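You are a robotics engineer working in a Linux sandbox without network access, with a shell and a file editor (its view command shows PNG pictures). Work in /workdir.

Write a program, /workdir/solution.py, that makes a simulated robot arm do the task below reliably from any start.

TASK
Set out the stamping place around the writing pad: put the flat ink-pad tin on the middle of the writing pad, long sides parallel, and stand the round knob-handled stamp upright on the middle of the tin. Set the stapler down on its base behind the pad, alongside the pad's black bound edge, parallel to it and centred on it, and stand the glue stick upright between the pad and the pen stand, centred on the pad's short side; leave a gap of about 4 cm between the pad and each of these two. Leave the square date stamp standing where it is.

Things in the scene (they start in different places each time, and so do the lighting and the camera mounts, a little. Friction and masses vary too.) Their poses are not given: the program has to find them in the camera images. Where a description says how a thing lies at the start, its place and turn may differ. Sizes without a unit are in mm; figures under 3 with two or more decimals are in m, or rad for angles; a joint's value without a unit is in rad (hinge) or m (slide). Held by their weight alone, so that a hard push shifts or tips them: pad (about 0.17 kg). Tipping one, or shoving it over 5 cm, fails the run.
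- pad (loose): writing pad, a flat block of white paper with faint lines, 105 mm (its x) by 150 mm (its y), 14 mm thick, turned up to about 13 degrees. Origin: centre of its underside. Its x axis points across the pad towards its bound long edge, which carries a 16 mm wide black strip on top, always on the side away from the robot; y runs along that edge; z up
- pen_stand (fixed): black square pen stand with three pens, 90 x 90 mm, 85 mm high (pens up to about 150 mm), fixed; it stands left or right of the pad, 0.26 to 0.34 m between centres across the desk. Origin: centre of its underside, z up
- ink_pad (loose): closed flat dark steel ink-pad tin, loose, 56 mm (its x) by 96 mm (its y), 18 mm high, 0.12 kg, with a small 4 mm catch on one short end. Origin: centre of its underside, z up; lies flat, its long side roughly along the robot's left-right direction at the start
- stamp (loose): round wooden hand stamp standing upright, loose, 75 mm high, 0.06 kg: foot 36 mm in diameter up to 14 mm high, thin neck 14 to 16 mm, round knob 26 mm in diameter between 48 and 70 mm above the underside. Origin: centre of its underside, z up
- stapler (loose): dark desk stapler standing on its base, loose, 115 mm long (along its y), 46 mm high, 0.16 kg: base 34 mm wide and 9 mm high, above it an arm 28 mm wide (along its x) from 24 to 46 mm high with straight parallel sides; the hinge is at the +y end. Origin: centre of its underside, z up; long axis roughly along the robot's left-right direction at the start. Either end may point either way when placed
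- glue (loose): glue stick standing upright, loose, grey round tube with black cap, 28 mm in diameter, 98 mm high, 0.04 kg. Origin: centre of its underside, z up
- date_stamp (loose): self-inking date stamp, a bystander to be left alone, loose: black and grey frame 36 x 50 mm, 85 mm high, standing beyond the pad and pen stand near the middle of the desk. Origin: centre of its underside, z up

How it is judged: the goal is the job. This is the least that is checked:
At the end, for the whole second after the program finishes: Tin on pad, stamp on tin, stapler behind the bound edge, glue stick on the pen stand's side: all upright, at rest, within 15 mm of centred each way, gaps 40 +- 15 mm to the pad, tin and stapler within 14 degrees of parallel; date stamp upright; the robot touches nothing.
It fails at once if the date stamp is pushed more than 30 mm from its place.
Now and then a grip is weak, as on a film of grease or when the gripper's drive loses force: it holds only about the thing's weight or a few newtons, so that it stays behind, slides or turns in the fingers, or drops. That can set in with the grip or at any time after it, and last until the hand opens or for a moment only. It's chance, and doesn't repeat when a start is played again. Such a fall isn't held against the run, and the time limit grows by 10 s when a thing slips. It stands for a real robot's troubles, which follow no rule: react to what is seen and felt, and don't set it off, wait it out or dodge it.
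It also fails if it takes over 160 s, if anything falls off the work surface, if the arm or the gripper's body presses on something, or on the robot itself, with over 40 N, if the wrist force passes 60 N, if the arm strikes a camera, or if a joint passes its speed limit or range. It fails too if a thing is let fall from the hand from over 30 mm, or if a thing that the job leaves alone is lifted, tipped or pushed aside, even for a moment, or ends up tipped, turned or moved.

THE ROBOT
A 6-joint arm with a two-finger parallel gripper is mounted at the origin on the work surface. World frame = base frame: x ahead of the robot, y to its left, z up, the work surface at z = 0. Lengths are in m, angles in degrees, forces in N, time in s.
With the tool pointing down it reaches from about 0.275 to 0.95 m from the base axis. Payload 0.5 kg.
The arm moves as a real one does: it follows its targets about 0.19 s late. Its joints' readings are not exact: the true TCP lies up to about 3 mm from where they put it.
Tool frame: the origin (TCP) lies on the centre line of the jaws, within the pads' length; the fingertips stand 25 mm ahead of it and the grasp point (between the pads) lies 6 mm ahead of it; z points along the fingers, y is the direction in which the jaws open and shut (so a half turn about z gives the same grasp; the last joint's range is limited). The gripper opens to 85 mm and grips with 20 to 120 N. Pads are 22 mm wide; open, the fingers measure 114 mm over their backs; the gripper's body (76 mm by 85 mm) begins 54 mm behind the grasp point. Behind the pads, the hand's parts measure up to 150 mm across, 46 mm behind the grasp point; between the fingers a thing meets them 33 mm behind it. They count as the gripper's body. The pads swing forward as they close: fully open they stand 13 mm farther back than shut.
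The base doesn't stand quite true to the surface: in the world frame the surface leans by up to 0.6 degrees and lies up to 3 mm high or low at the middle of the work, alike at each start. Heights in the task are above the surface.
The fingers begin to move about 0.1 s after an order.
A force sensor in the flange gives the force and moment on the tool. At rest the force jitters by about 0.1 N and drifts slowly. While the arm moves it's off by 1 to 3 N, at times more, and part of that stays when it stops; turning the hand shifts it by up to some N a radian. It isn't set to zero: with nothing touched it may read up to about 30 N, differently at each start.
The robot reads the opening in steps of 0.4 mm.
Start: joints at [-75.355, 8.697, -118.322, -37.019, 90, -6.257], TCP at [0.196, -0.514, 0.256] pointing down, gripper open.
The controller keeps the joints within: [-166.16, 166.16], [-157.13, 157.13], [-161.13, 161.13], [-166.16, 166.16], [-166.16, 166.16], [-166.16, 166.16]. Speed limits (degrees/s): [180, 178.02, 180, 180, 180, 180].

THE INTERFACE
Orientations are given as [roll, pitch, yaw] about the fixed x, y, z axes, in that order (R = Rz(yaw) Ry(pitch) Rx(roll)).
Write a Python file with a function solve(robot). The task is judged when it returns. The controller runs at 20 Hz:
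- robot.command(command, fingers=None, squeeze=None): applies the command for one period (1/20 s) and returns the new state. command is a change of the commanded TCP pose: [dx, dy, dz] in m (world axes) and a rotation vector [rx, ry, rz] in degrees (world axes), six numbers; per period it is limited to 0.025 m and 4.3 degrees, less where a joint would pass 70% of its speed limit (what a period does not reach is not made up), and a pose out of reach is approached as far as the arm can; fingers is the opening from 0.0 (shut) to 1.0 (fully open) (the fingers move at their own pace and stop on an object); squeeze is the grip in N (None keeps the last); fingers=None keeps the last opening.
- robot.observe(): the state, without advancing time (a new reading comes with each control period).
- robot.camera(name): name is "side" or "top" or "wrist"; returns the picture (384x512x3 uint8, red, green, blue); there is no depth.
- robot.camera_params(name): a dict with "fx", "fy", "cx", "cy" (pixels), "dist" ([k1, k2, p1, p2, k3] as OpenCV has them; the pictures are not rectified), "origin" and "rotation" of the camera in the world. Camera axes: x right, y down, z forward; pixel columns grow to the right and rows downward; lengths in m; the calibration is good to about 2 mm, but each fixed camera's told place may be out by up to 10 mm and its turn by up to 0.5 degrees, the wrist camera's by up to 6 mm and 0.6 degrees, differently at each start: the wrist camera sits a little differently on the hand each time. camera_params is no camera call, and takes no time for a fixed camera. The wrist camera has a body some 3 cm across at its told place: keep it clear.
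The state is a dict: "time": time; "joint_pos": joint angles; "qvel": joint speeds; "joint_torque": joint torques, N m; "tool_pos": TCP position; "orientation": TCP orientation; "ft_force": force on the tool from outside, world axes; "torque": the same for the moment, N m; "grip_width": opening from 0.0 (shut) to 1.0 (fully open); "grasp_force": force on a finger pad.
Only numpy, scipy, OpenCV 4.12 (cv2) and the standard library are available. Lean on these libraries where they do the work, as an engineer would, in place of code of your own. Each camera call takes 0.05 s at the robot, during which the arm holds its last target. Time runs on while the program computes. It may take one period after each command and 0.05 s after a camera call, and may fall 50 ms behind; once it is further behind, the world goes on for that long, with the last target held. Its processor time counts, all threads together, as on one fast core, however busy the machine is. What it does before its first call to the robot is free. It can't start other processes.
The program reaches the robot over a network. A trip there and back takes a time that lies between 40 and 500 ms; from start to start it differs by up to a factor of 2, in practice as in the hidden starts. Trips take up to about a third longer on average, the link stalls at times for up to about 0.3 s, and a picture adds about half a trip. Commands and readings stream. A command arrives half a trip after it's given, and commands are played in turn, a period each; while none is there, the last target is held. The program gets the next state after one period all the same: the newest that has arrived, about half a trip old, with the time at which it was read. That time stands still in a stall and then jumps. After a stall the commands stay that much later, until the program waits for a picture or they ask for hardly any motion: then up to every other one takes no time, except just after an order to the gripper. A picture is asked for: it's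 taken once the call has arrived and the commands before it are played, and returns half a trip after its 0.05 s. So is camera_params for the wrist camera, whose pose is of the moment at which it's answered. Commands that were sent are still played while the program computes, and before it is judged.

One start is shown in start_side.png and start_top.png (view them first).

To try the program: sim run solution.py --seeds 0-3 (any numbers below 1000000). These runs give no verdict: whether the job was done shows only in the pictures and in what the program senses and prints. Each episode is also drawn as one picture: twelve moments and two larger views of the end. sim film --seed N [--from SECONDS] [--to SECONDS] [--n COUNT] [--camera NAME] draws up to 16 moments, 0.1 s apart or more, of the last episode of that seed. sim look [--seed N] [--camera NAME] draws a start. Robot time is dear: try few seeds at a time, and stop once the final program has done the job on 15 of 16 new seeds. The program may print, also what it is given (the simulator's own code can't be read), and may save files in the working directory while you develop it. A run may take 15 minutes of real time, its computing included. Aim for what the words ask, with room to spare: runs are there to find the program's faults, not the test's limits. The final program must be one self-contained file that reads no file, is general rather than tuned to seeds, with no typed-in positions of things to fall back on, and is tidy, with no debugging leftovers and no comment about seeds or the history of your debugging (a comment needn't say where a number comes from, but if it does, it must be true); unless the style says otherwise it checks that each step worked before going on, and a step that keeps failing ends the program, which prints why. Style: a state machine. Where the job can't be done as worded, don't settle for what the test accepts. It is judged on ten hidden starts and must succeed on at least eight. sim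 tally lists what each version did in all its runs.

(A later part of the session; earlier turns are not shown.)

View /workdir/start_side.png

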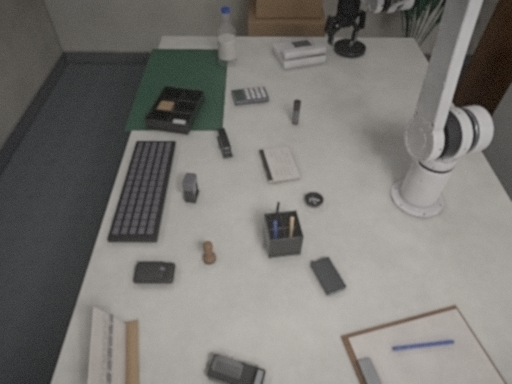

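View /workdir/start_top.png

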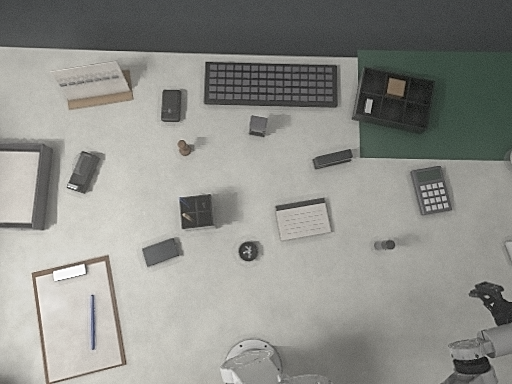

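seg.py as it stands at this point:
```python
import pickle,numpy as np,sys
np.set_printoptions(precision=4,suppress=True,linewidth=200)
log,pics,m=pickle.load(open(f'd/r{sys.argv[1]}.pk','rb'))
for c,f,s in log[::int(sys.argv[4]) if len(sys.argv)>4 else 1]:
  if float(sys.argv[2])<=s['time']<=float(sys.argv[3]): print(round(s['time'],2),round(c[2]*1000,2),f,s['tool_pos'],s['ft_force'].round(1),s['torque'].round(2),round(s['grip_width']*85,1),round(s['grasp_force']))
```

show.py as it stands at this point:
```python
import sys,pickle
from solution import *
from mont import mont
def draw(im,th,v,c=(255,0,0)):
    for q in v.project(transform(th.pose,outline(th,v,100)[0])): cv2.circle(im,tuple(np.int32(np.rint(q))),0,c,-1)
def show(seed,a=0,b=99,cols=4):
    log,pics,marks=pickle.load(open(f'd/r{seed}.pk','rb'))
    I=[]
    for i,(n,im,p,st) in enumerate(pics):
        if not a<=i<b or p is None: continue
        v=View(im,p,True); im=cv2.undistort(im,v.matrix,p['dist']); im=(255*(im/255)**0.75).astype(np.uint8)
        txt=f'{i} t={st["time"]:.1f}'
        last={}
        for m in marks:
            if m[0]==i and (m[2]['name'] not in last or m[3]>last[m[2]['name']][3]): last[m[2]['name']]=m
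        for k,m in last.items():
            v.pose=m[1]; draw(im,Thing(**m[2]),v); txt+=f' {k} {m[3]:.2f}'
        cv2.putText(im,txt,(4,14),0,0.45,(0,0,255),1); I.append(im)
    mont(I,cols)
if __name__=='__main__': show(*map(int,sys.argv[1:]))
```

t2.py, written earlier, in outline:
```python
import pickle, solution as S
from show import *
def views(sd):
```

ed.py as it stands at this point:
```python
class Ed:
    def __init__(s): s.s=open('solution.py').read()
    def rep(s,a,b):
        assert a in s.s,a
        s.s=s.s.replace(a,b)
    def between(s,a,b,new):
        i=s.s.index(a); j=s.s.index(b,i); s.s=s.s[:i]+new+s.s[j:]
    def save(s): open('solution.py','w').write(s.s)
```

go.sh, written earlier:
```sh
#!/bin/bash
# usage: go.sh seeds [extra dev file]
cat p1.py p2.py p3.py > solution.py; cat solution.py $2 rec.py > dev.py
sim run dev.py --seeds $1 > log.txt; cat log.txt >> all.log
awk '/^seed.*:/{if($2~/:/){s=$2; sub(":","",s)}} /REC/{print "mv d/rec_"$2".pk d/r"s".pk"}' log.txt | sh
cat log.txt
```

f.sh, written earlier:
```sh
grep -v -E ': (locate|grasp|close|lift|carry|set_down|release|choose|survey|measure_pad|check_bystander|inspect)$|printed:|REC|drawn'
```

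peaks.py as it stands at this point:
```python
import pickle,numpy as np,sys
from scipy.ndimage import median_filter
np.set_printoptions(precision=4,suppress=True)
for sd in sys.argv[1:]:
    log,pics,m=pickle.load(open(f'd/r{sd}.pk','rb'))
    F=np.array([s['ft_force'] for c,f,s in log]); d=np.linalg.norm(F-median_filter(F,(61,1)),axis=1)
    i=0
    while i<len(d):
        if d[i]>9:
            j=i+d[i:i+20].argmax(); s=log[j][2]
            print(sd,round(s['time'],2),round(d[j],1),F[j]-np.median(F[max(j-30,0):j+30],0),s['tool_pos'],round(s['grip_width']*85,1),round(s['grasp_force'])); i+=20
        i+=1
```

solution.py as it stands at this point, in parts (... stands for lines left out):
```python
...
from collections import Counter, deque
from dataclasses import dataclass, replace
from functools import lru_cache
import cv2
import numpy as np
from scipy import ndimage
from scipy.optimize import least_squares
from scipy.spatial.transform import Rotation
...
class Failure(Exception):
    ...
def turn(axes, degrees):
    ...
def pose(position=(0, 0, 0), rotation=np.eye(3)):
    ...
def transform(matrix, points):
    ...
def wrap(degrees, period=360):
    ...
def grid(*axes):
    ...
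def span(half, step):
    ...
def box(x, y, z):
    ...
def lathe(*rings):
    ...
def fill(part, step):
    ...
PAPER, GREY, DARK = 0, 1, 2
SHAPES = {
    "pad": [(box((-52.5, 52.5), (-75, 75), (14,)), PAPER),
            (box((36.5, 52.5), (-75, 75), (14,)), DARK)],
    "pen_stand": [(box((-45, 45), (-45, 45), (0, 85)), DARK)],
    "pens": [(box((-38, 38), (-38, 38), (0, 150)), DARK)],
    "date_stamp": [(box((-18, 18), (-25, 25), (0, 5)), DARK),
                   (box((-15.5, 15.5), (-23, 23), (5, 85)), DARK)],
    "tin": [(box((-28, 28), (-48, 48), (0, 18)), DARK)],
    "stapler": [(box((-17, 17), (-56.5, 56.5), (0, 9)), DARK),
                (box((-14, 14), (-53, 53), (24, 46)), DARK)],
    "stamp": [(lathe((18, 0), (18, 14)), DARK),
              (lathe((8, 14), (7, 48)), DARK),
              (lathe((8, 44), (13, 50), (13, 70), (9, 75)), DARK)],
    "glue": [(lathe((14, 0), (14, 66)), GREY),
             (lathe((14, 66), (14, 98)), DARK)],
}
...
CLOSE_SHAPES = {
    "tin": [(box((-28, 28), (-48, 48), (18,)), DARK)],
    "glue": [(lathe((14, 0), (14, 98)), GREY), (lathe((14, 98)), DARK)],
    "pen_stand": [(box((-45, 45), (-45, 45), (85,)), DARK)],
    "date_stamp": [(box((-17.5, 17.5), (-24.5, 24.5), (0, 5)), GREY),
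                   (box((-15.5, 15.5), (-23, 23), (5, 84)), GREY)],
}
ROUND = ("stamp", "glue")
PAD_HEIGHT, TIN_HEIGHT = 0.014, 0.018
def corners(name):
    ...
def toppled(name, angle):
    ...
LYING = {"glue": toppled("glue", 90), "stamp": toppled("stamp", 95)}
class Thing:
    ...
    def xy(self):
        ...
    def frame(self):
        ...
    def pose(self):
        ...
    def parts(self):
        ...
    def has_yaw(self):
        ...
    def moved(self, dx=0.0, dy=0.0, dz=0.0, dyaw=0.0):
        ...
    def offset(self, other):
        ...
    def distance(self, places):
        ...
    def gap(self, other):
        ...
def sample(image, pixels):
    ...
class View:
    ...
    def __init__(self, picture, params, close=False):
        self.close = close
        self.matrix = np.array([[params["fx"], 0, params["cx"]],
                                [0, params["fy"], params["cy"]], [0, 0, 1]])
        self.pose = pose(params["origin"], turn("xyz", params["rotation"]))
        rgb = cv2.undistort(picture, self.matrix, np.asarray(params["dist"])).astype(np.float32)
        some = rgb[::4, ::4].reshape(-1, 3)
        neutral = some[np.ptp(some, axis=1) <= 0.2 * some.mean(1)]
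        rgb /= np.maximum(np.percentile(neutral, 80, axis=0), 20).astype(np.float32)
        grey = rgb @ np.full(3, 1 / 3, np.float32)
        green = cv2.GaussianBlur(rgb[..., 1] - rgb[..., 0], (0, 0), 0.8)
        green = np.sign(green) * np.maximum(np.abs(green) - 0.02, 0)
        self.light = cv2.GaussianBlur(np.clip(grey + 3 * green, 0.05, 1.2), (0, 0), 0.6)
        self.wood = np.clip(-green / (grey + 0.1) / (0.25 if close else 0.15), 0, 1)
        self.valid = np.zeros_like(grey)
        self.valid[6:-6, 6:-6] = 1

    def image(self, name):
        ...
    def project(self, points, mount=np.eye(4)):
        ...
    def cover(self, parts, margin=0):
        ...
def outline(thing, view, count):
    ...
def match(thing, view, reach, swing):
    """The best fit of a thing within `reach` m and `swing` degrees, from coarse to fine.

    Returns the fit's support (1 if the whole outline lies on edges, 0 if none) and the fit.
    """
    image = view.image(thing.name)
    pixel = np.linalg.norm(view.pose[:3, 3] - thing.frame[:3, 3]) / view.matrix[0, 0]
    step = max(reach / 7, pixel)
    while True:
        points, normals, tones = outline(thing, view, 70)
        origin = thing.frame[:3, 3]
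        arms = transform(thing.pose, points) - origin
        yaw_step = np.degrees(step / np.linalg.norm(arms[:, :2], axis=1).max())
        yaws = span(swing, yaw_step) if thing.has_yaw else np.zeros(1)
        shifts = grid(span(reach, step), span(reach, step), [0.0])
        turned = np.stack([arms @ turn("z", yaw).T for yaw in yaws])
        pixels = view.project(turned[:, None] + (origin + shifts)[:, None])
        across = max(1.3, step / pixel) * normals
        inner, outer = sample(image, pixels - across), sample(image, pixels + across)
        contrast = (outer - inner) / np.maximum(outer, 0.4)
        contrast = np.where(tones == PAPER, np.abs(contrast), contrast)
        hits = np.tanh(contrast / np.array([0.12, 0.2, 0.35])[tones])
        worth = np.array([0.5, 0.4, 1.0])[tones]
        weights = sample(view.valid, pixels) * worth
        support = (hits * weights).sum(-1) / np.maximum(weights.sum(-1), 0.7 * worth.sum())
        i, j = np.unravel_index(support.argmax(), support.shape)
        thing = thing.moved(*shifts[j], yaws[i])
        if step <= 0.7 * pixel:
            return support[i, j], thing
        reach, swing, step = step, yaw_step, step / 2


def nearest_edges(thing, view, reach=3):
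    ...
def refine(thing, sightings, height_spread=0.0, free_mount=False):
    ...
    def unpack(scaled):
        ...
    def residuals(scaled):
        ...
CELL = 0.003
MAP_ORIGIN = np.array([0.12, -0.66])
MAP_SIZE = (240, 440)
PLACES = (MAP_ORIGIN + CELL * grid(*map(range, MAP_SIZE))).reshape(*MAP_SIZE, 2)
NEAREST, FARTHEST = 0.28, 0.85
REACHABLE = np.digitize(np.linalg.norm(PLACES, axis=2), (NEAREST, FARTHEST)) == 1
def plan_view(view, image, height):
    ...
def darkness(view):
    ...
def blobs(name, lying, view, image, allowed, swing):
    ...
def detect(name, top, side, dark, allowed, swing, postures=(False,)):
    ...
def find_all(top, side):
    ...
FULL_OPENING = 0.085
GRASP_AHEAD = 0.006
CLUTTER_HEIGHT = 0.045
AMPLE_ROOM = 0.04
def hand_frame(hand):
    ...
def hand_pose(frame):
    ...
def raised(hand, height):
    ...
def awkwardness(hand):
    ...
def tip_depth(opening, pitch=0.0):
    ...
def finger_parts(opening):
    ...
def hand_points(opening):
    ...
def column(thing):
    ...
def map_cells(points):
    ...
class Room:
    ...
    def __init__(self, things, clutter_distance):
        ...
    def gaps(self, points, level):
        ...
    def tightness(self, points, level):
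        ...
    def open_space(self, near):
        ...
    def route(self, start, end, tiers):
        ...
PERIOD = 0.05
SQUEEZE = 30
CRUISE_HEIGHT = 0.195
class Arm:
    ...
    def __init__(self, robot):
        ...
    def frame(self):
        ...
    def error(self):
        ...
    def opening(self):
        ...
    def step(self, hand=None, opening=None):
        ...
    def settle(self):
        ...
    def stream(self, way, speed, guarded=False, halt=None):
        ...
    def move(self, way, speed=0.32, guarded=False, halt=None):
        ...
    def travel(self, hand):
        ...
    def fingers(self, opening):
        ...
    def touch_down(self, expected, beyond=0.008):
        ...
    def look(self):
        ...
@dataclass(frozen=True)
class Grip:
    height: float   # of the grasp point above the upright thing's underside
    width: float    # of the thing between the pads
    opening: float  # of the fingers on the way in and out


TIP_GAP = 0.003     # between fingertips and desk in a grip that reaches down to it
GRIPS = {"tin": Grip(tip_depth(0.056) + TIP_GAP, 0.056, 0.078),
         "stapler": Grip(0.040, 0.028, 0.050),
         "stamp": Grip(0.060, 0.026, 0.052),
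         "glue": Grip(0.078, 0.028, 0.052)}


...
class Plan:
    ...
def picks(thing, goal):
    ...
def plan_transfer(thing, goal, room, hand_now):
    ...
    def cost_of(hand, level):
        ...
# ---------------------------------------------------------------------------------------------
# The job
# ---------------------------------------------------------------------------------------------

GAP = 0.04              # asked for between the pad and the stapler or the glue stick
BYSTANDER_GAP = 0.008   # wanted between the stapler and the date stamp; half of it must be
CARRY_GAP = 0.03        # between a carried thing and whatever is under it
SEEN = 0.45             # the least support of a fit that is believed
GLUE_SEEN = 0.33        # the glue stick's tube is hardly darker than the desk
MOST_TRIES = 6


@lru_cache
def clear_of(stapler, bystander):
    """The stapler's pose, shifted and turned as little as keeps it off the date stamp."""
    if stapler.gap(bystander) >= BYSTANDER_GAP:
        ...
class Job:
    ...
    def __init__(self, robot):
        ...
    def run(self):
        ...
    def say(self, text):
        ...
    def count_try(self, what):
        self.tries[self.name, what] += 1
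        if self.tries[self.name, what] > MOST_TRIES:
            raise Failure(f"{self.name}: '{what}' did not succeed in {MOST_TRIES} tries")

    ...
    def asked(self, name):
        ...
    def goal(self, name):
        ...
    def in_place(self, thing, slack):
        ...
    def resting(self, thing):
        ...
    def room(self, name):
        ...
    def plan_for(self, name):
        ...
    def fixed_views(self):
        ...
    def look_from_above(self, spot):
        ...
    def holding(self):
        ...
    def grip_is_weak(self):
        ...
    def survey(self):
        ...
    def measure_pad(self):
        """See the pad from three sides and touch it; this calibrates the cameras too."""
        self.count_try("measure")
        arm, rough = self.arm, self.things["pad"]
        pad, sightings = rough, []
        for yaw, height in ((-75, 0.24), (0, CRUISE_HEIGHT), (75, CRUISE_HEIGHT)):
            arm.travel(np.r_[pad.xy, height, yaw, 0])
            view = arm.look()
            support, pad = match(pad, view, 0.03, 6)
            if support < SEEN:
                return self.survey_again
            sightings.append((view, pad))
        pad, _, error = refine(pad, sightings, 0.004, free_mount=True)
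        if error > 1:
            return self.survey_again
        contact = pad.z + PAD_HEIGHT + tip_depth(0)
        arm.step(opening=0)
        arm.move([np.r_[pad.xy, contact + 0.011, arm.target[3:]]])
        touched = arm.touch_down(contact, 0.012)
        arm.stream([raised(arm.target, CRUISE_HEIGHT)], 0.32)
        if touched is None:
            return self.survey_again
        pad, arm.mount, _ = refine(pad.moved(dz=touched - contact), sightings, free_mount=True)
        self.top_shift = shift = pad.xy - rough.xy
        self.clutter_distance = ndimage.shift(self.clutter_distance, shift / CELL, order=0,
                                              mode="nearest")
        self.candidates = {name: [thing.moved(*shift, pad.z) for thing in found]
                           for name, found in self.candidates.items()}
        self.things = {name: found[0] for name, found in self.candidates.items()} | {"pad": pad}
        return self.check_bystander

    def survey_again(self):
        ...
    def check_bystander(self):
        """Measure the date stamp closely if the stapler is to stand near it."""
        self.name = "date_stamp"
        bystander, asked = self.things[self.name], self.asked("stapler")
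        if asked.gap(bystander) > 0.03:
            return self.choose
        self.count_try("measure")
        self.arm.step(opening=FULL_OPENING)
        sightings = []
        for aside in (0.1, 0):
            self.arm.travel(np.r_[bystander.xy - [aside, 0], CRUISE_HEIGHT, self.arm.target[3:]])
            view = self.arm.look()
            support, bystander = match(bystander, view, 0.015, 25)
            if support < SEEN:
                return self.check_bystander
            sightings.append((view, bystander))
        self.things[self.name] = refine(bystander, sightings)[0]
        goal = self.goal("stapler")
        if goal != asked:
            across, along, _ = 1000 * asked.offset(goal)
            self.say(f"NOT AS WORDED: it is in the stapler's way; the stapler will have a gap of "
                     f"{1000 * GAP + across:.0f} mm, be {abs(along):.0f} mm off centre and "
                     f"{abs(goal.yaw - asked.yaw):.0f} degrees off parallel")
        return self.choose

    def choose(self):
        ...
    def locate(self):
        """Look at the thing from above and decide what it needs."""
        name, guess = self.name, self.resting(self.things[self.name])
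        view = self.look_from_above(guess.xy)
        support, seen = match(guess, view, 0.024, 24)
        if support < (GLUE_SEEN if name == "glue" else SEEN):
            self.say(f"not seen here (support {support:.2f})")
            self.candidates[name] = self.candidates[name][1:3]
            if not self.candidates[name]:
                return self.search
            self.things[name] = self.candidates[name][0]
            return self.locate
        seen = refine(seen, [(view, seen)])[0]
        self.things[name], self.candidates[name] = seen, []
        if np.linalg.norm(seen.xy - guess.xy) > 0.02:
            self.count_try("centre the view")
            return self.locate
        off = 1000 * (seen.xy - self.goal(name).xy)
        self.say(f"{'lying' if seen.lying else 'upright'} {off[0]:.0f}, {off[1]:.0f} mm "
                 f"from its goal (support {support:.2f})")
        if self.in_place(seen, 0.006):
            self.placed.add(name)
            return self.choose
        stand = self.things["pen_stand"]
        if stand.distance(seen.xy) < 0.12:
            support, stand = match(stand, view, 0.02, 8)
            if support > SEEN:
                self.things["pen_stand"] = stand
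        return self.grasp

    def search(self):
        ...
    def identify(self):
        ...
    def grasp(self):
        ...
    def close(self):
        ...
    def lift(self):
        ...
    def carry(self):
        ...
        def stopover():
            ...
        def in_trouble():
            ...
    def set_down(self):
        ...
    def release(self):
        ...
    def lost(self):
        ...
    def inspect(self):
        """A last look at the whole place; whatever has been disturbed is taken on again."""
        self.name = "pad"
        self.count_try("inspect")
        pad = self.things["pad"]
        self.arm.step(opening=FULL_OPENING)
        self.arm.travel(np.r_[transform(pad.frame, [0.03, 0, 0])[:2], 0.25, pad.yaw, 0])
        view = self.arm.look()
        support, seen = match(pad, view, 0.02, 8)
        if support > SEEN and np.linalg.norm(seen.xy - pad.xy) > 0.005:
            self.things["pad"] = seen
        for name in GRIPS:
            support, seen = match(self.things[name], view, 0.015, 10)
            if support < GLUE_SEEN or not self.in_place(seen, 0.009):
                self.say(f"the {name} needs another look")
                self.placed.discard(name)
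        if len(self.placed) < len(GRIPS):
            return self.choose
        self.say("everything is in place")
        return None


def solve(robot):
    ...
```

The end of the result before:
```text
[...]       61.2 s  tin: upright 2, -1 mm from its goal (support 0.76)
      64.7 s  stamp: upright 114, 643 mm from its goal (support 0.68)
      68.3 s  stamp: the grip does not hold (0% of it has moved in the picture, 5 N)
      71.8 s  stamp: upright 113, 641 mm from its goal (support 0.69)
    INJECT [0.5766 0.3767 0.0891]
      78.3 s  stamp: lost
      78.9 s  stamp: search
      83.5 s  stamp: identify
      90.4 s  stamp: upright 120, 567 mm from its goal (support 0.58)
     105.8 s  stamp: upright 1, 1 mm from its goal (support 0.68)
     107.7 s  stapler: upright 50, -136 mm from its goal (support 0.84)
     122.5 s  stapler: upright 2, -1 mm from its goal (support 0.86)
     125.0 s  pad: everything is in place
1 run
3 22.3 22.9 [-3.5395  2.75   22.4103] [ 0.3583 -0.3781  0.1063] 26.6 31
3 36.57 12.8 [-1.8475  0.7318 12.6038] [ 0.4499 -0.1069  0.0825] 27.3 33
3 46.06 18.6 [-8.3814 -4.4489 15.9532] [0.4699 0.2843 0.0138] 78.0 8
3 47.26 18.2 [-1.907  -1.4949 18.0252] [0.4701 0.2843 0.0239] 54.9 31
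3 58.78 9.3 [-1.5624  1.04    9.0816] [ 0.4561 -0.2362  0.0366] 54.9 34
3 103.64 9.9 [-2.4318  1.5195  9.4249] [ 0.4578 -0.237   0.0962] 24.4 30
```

```bash
cd /workdir; python3 seg.py 3 46.8 47.5; sed -i 's/TIP_GAP = 0.003 /TIP_GAP = 0.004 /' solution.py
cat > inj2.py <<'E'

# dev-only: knock the round things over before lifting them
_todo = {"glue", "stamp"}
_lift = Job.lift
def lift(self):
    if self.name not in _todo: return _lift(self)
    _todo.discard(self.name); a = self.arm
    a.fingers(0.034)
    room = self.room(self.name); j = hand_frame(a.target)[:3, 1]
    d = max((j, -j), key=lambda d: room.gaps(np.array([(a.target[:3] + k * d) * [1, 1, 0] for k in (0.05, 0.1, 0.15)]), 0).min())
    a.move([a.target + np.r_[0.06 * d, 0, 0]], 0.1); print("KNOCKED", d)
    return self.lost
Job.lift = lift
_pf = Job.plan_for
def plan_for(self, name):
    p = _pf(self, name)
    if self.things[name].lying: print("PLAN", round(p.cost), p.pick, p.place, p.result.lying)
    return p
Job.plan_for = plan_for
_init = Job.__init__
def init(self, r): _init(self, r); self.placed.add("stapler")
Job.__init__ = init
Job.inspect = lambda self: None
E
./go.sh 4-5 inj2.py | sh f.sh;  python3 peaks.py 4 5
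```

```text
46.81 0.0 None [0.4713 0.2849 0.024 ] [ 0.7 -1.5  0.6] [-0.02 -0.01 -0.01] 78.0 0
46.86 0.0 None [0.4708 0.2847 0.0238] [ 0.9 -1.5  0.2] [-0.02 -0.01 -0.  ] 78.0 0
46.91 0.0 None [0.4705 0.2845 0.0237] [ 0.9 -1.4 -0. ] [-0.01  0.01 -0.01] 78.0 0
46.96 0.0 0.0 [0.4702 0.2844 0.0236] [ 0.9 -1.4  0.2] [-0.02 -0.   -0.01] 78.0 0
47.01 0.0 0.0 [0.4701 0.2844 0.0236] [ 0.7 -1.3  0.2] [-0.01 -0.   -0.  ] 78.0 0
47.06 0.0 0.0 [0.47   0.2843 0.0236] [ 0.7 -1.4  0.4] [-0.01 -0.   -0.  ] 78.0 0
47.11 0.0 0.0 [0.47   0.2843 0.0236] [ 0.8 -1.2 -0.1] [-0.01 -0.01 -0.02] 75.5 0
47.16 0.0 0.0 [0.47   0.2842 0.0236] [ 0.9 -1.3  0.1] [-0.01 -0.01 -0.  ] 68.7 0
47.21 0.0 0.0 [0.4699 0.2842 0.0236] [ 1.  -1.4 -0. ] [-0.01  0.   -0.01] 61.7 0
47.26 0.0 0.0 [0.4701 0.2843 0.0239] [-1.3 -2.9 18.2] [-0.17  0.49 -0.02] 54.9 31
47.31 0.0 0.0 [0.47   0.2842 0.0239] [ 0.7 -1.6 -0.4] [-0.01 -0.01 -0.  ] 54.9 33
47.36 0.0 0.0 [0.47   0.2842 0.0239] [ 1.  -1.4  0.2] [-0.02 -0.01 -0.01] 54.9 33
47.41 0.0 0.0 [0.47   0.2842 0.0239] [ 1.1 -1.4  0.4] [-0.   -0.02 -0.01] 54.9 33
seed 4: ran (110.28 s, 2.3 s of it while the program computed)
  peaks (forces smoothed over 0.04 s; joint_speed as a share of its limit): {'wrist_N': 11.56, 'joint_speed': 0.46}
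      15.2 s  glue: upright -32, 307 mm from its goal (support 0.60)
    KNOCKED [-0.9659  0.2588 -0.    ]
      19.9 s  glue: lost
      20.2 s  glue: search
      24.7 s  glue: identify
      31.1 s  glue: upright -76, 318 mm from its goal (support 0.65)
      46.1 s  glue: upright 2, -1 mm from its goal (support 0.40)
      48.1 s  tin: upright 123, -405 mm from its goal (support 0.60)
      66.5 s  tin: upright 1, 1 mm from its goal (support 0.66)
      68.3 s  stamp: upright 81, 132 mm from its goal (support 0.49)
    KNOCKED [-1.  0.  0.]
      73.2 s  stamp: lost
      73.5 s  stamp: search
      78.2 s  stamp: identify
      84.4 s  stamp: lying -16, 148 mm from its goal (support 0.50)
    PLAN 4 [  0.4468   0.3057   0.0231  -9.6099 -45.    ] [  0.4953   0.151    0.0894 -15.      50.    ] False
     108.7 s  stamp: upright 2, -1 mm from its goal (support 0.52)
     108.7 s  stamp: <lambda>
seed 5: ran (114.96 s, 2.46 s of it while the program computed)
  peaks (forces smoothed over 0.04 s; joint_speed as a share of its limit): {'wrist_N': 13.18, 'joint_speed': 0.47}
      15.2 s  glue: upright -40, -431 mm from its goal (support 0.63)
      18.6 s  glue: weak grip (6 N); taking hold again
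    KNOCKED [-0.9659  0.2588 -0.    ]
      21.2 s  glue: lost
      21.5 s  glue: search
      25.3 s  glue: identify
      29.8 s  glue: upright -83, -421 mm from its goal (support 0.68)
      45.2 s  glue: upright 2, 1 mm from its goal (support 0.66)
      47.7 s  tin: upright 181, -245 mm from its goal (support 0.61)
      66.5 s  tin: upright 2, 1 mm from its goal (support 0.68)
      69.5 s  stamp: upright 160, 486 mm from its goal (support 0.54)
    KNOCKED [-1.  0.  0.]
      74.4 s  stamp: lost
      74.7 s  stamp: search
      79.5 s  stamp: identify
      86.1 s  stamp: lying 62, 486 mm from its goal (support 0.59)
    PLAN 26 [  0.4873   0.3801   0.0229  -0.0723 -45.    ] [ 0.4587 -0.1063  0.0891  0.     50.    ] False
     113.3 s  stamp: upright 2, 1 mm from its goal (support 0.64)
     113.3 s  stamp: <lambda>
2 run
4 43.9 11.5 [-2.2471 -0.0411 11.2677] [0.4628 0.0252 0.0818] 27.3 31
4 53.53 10.6 [-5.2958  3.0137  8.6549] [ 0.6067 -0.2528  0.0107] 78.0 4
4 63.78 9.3 [-2.2474 -0.6926  9.033 ] [0.4843 0.1526 0.0384] 54.9 35
4 91.91 9.5 [-5.2845  1.2231  7.7628] [0.4427 0.306  0.0199] 52.1 4
5 12.53 11.0 [-2.0892  0.5576 10.8016] [ 0.4469 -0.1076  0.037 ] 0.0 5
5 54.1 13.2 [-5.8384  4.6705 10.9271] [ 0.6273 -0.352   0.0099] 78.0 5
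5 55.45 11.4 [-0.3168 -0.0989 11.4262] [ 0.6275 -0.3521  0.021 ] 54.9 32
5 63.77 12.2 [-3.1448  1.0318 11.7027] [ 0.4471 -0.1078  0.0381] 54.9 36
5 93.9 13.2 [-8.212  -0.5449 10.3432] [0.4834 0.3796 0.0194] 52.1 5
5 108.65 12.4 [-1.0217 -0.5511 12.3387] [ 0.4635 -0.1069  0.092 ] 24.4 31
```

```bash
cd /workdir; python3 show.py 4 11 31 5; cat > t5.py <<'E'
from t2 import *
import sys,collections
rng=np.random.default_rng(0)
T=collections.defaultdict(list);F=collections.defaultdict(list)
for sd in map(int,sys.argv[1:]):
    V,marks=views(sd); best={}
    for m in marks:
        k=(m[0],m[2]['name'])
        if k[1] in GRIPS and (k not in best or m[3]>best[k][3]): best[k]=m
    for (i,n),m in best.items():
        if m[3]<.38: continue
        t=Thing(**m[2]); V[i].pose=m[1]
        T[n].append(match(t.moved(.006,-.008),V[i],.024,24)[0])
        F[n].append(match(t.moved(*(0.085*turn('z',rng.uniform(0,360))[:2,0])),V[i],.024,24)[0])
for n in T: print(n,'true',np.sort(T[n]).round(2)[[0,1,2,3,len(T[n])//2]].tolist(),'false',np.sort(F[n]).round(2)[[len(F[n])//2,-4,-3,-2,-1]].tolist())
E
python3 t5.py 0 3 4 5 8 10; cp solution.py keep.py; sed -i 's/across = max(1.3, step/across = max(2.0 if view.close else 1.3, step/' solution.py;  python3 t5.py 0 3 4 5 8 10
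```

View /workdir/m.png

```text
tin true [0.6, 0.61, 0.63, 0.66, 0.72] false [0.23, 0.26, 0.28, 0.33, 0.36]
stamp true [0.48, 0.5, 0.5, 0.52, 0.68] false [0.0, 0.02, 0.04, 0.14, 0.17]
glue true [0.42, 0.45, 0.55, 0.56, 0.61] false [0.19, 0.29, 0.3, 0.35, 0.38]
stapler true [0.73, 0.74, 0.74, 0.74, 0.81] false [0.15, 0.32, 0.37, 0.39, 0.43]
tin true [0.73, 0.73, 0.75, 0.76, 0.79] false [0.26, 0.35, 0.37, 0.4, 0.43]
stamp true [0.61, 0.61, 0.65, 0.65, 0.82] false [0.0, 0.02, 0.04, 0.16, 0.21]
glue true [0.51, 0.58, 0.63, 0.65, 0.71] false [0.24, 0.37, 0.37, 0.39, 0.45]
stapler true [0.8, 0.81, 0.84, 0.84, 0.9] false [0.18, 0.38, 0.39, 0.45, 0.51]
```

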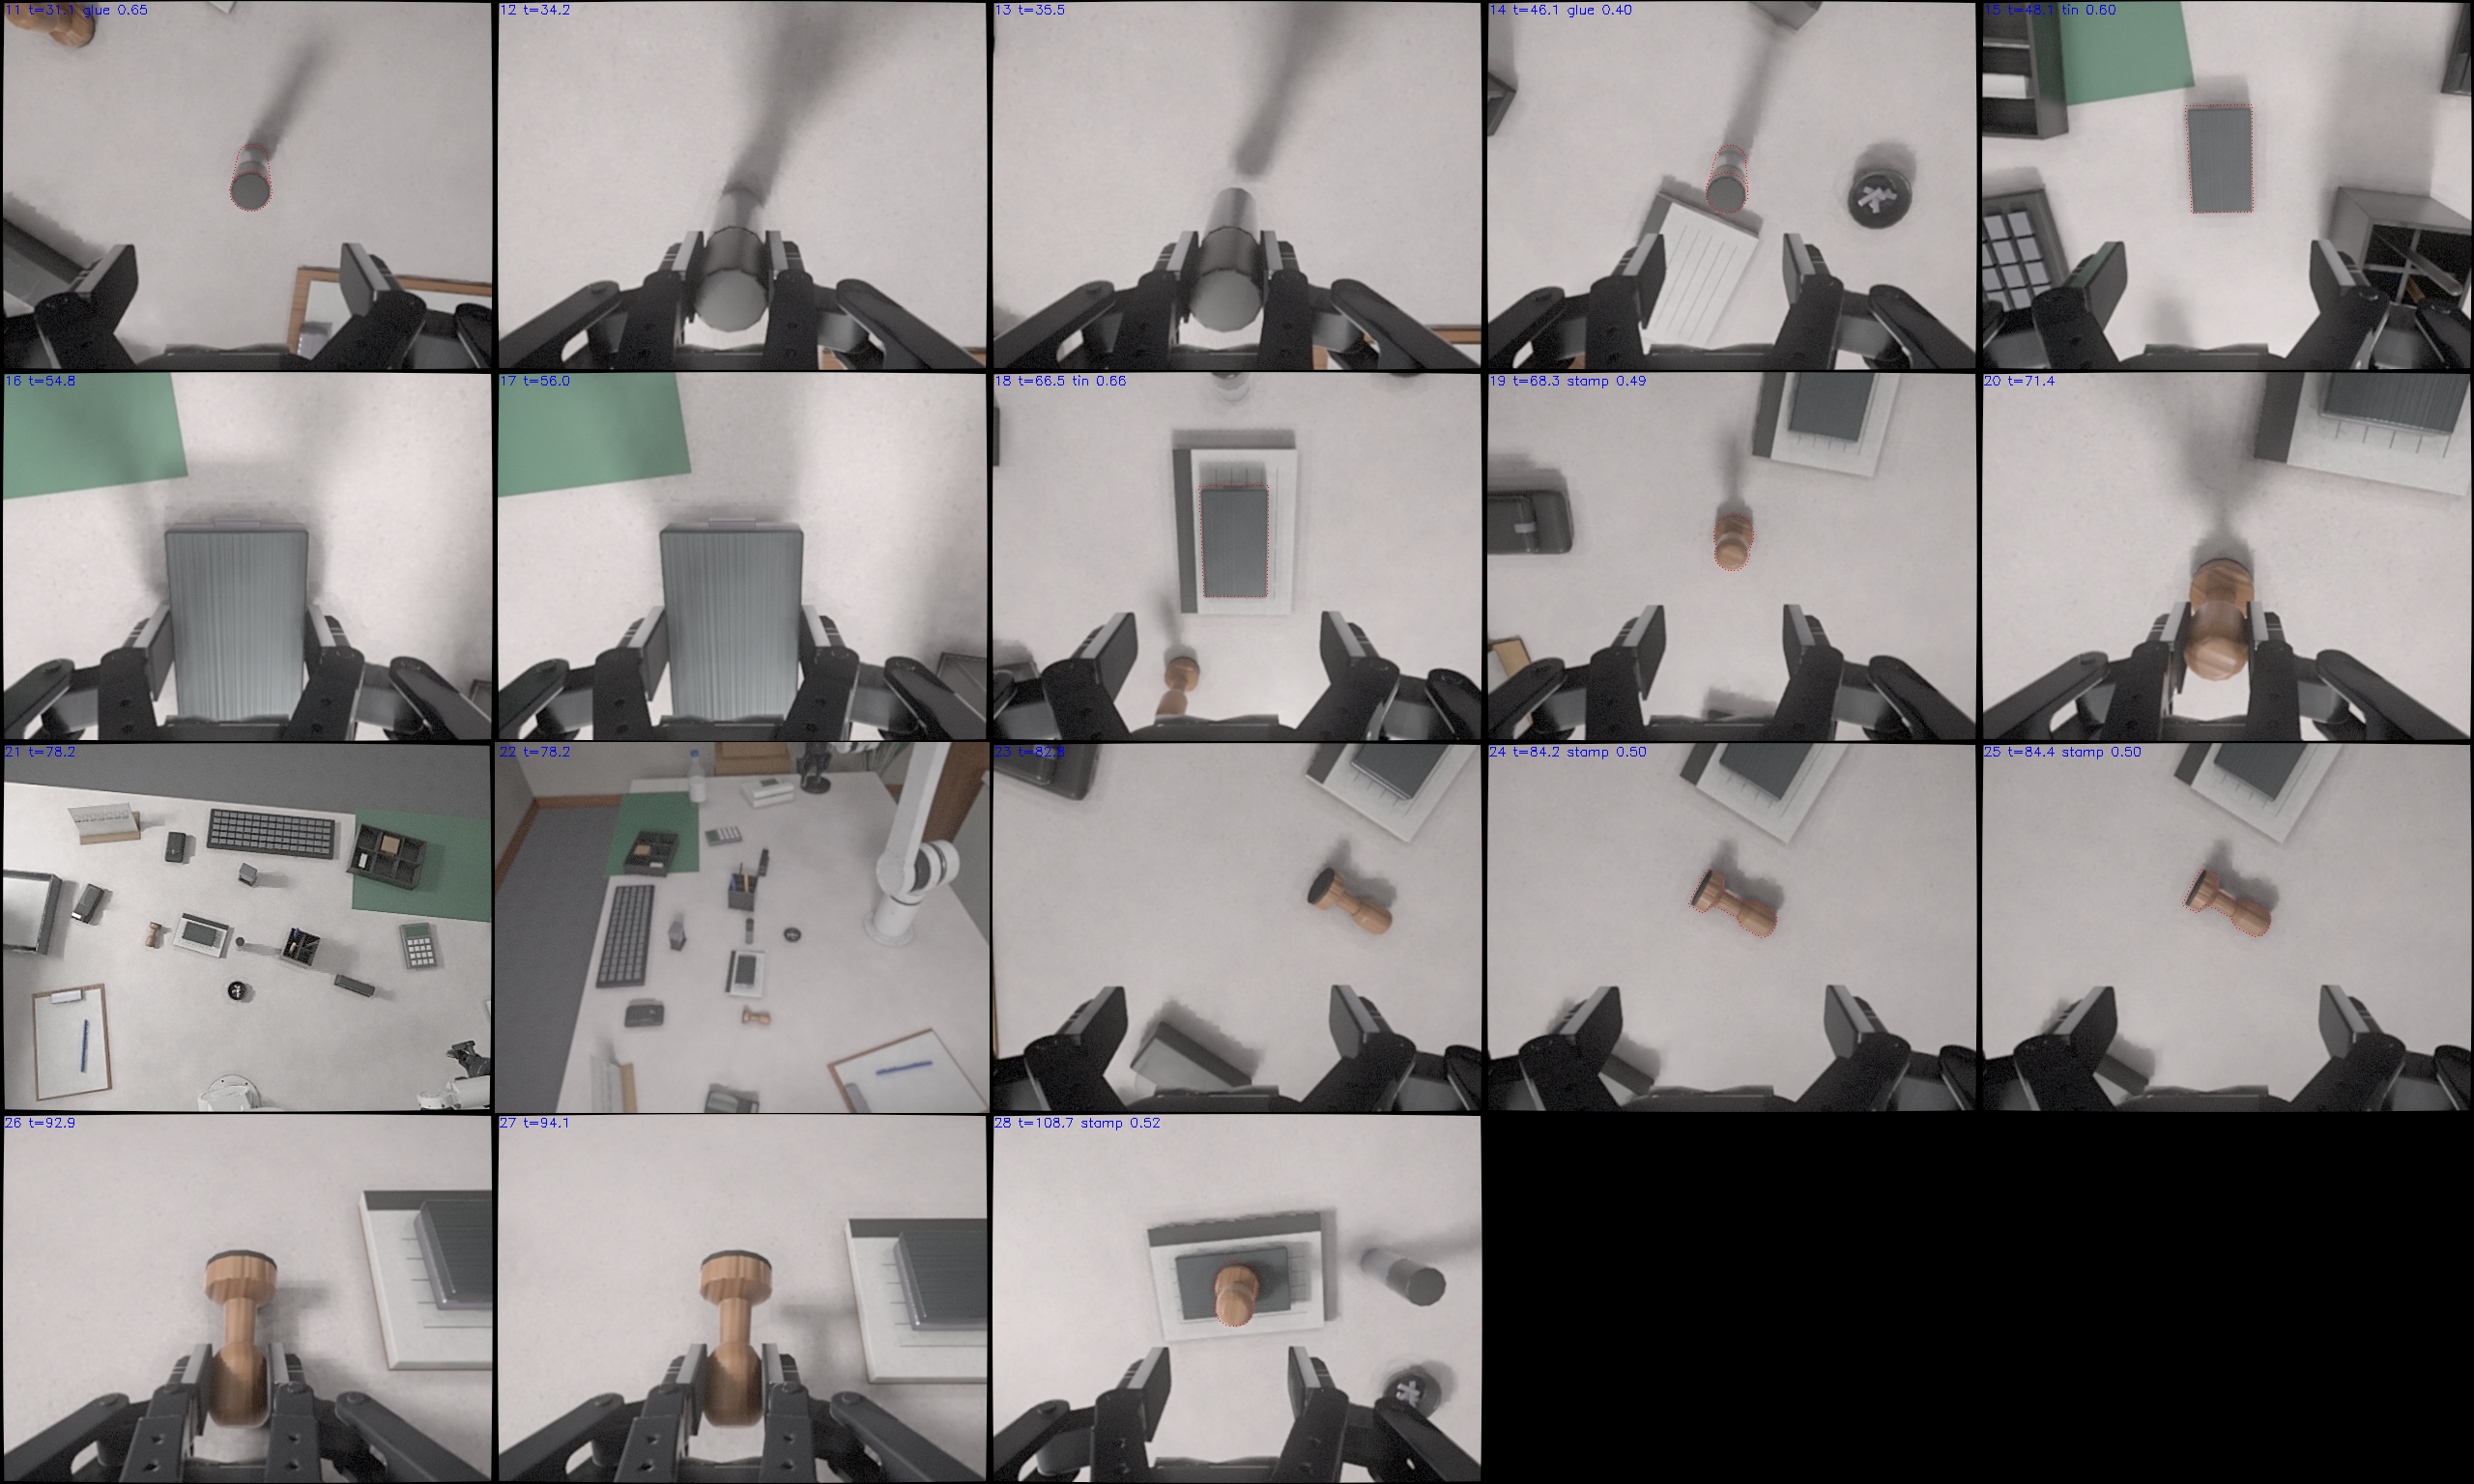

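```bash
cd /workdir; python3 - <<'E'
import pickle,numpy as np
from solution import *
for sd in (0,1,2,3,4,5,8,10):
    log,pics,m=pickle.load(open(f'd/r{sd}.pk','rb')); n,im,p,st=pics[3]
    print(sd,(turn('xyz',st['orientation']).T@(p['origin']-st['tool_pos'])*1000).round(1))
from ed import Ed
e=Ed()
e.between("SEEN = 0.45 ","MOST_TRIES",'''LEAST_SUPPORT = {"pad": 0.5, "pen_stand": 0.5, "date_stamp": 0.5, "tin": 0.55, "stapler": 0.55,
                 "stamp": 0.38, "glue": 0.4}    # of a fit that is believed
''')
e.rep('(GLUE_SEEN if name == "glue" else SEEN)','LEAST_SUPPORT[name]')
e.rep('GLUE_SEEN','LEAST_SUPPORT[name]')
e.rep('''            if support < SEEN:
                return self.survey_again''','''            if support < LEAST_SUPPORT["pad"]:
                return self.survey_again''')
e.rep('''support < SEEN:
                return self.check_b''','''support < LEAST_SUPPORT[self.name]:
                return self.check_b''')
e.rep("support > SEEN and",'support > LEAST_SUPPORT["pad"] and')
e.rep("support > SEEN:",'support > LEAST_SUPPORT["pen_stand"]:')
e.rep("np.sign(green) * np.maximum(np.abs(green) - 0.02, 0)","green - np.clip(green, -0.02, 0.035)")
e.rep("grey + 3 * green","grey + 3.2 * green")
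e.save()
E
grep -n SEEN solution.py; python3 t5.py 0 3 4 5 8 10
cat > inj3.py <<'E'

# dev-only: knock the glue over, then lay it against the pad
_stage = [0]
_lift = Job.lift
def lift(self):
    if _stage[0]: return _lift(self)
    _stage[0] = 1; a = self.arm
    a.fingers(0.04); a.move([a.target + [0, 0, 0.028, 0, 0]], 0.1)
    room = self.room(self.name); j = hand_frame(a.target)[:3, 1]
    d = max((j, -j), key=lambda d: room.gaps(np.array([(a.target[:3] + k * d) * [1, 1, 0] for k in (0.05, 0.1, 0.15)]), 0).min())
    a.fingers(0.08); a.move([a.target + np.r_[0.085 * d, 0, 0]], 0.25); print("KNOCKED", d)
    return self.lost
Job.lift = lift
_pf = Job.plan_for
def plan_for(self, name):
    p = _pf(self, name); t = self.things[name]; pad = self.things["pad"]
    if t.lying and _stage[0] == 1:
        _stage[0] = 2
        p = plan_transfer(t, Thing(name, *transform(pad.frame, [-0.0525 - 0.05, -0.03 * np.sign(-pad.y), 0]), pad.yaw + 90, True), self.room(name), self.arm.target)
    if t.lying: print("PLAN", round(p.cost), p.pick, p.place, p.result.lying)
    return p
Job.plan_for = plan_for
_rel = Job.release
def release(self):
    if _stage[0] == 2:
        _stage[0] = 3; a = self.arm; a.fingers(0.032)
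        a.move([a.target + [0, 0, 0.014, 0, 0]], 0.05); a.move([a.target + np.r_[self.things["pad"].frame[:2, 0] * 0.037, 0, 0, 0]], 0.03)
        return self.lost
    return _rel(self)
Job.release = release
_init = Job.__init__
def init(self, r): _init(self, r); self.placed |= {"stapler", "tin", "stamp"}
Job.__init__ = init
Job.inspect = lambda self: None
E
./go.sh 3 inj3.py | sh f.sh;  python3 peaks.py 3;  ./go.sh 13 inj3.py | sh f.sh;  python3 peaks.py 13
```

```text
0 [  74.8    6.9 -118.6]
1 [  74.7    7.4 -118.4]
2 [  74.8    6.9 -118.6]
3 [  75.     6.8 -118.7]
4 [  74.9    6.9 -118.7]
5 [  74.8    7.1 -118.7]
8 [  74.9    6.9 -118.6]
10 [  74.9    6.9 -118.7]
tin true [0.73, 0.74, 0.75, 0.76, 0.79] false [0.26, 0.35, 0.37, 0.4, 0.43]
stamp true [0.61, 0.61, 0.65, 0.65, 0.82] false [0.0, 0.02, 0.04, 0.16, 0.21]
glue true [0.51, 0.58, 0.63, 0.65, 0.71] false [0.24, 0.37, 0.37, 0.39, 0.45]
stapler true [0.8, 0.81, 0.84, 0.84, 0.9] false [0.18, 0.37, 0.39, 0.45, 0.51]
seed 3: ran (48.84 s, 2.98 s of it while the program computed)
  peaks (forces smoothed over 0.04 s; joint_speed as a share of its limit): {'wrist_N': 13.97, 'joint_speed': 0.37}
      16.0 s  glue: upright -87, -314 mm from its goal (support 0.73)
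    KNOCKED [-0.866  0.5   -0.   ]
      22.4 s  glue: lost
      22.8 s  glue: search
      26.3 s  glue: identify
      31.0 s  glue: upright -86, -316 mm from its goal (support 0.85)
      34.6 s  glue: weak grip (4 N); taking hold again
      47.2 s  glue: upright 2, 0 mm from its goal (support 0.69)
      47.2 s  glue: <lambda>
1 run
3 44.98 14.3 [-1.4628  0.618  14.226 ] [ 0.45   -0.1069  0.0825] 27.3 32
seed 13: ran (45.58 s, 1.64 s of it while the program computed)
  peaks (forces smoothed over 0.04 s; joint_speed as a share of its limit): {'wrist_N': 12.81, 'joint_speed': 0.38}
      14.6 s  glue: upright 59, -241 mm from its goal (support 0.76)
    KNOCKED [ 0.9659 -0.2588  0.    ]
      20.7 s  glue: lost
      21.1 s  glue: search
      24.9 s  glue: identify
      29.9 s  glue: upright 61, -243 mm from its goal (support 0.78)
      44.0 s  glue: upright 2, 1 mm from its goal (support 0.75)
      44.0 s  glue: <lambda>
1 run
13 12.45 12.8 [-3.2571  1.5552 12.2568] [ 0.4315 -0.176   0.037 ] 0.0 6
13 41.78 12.4 [-2.1502  0.1911 12.2283] [ 0.4447 -0.0477  0.0844] 27.3 32
```

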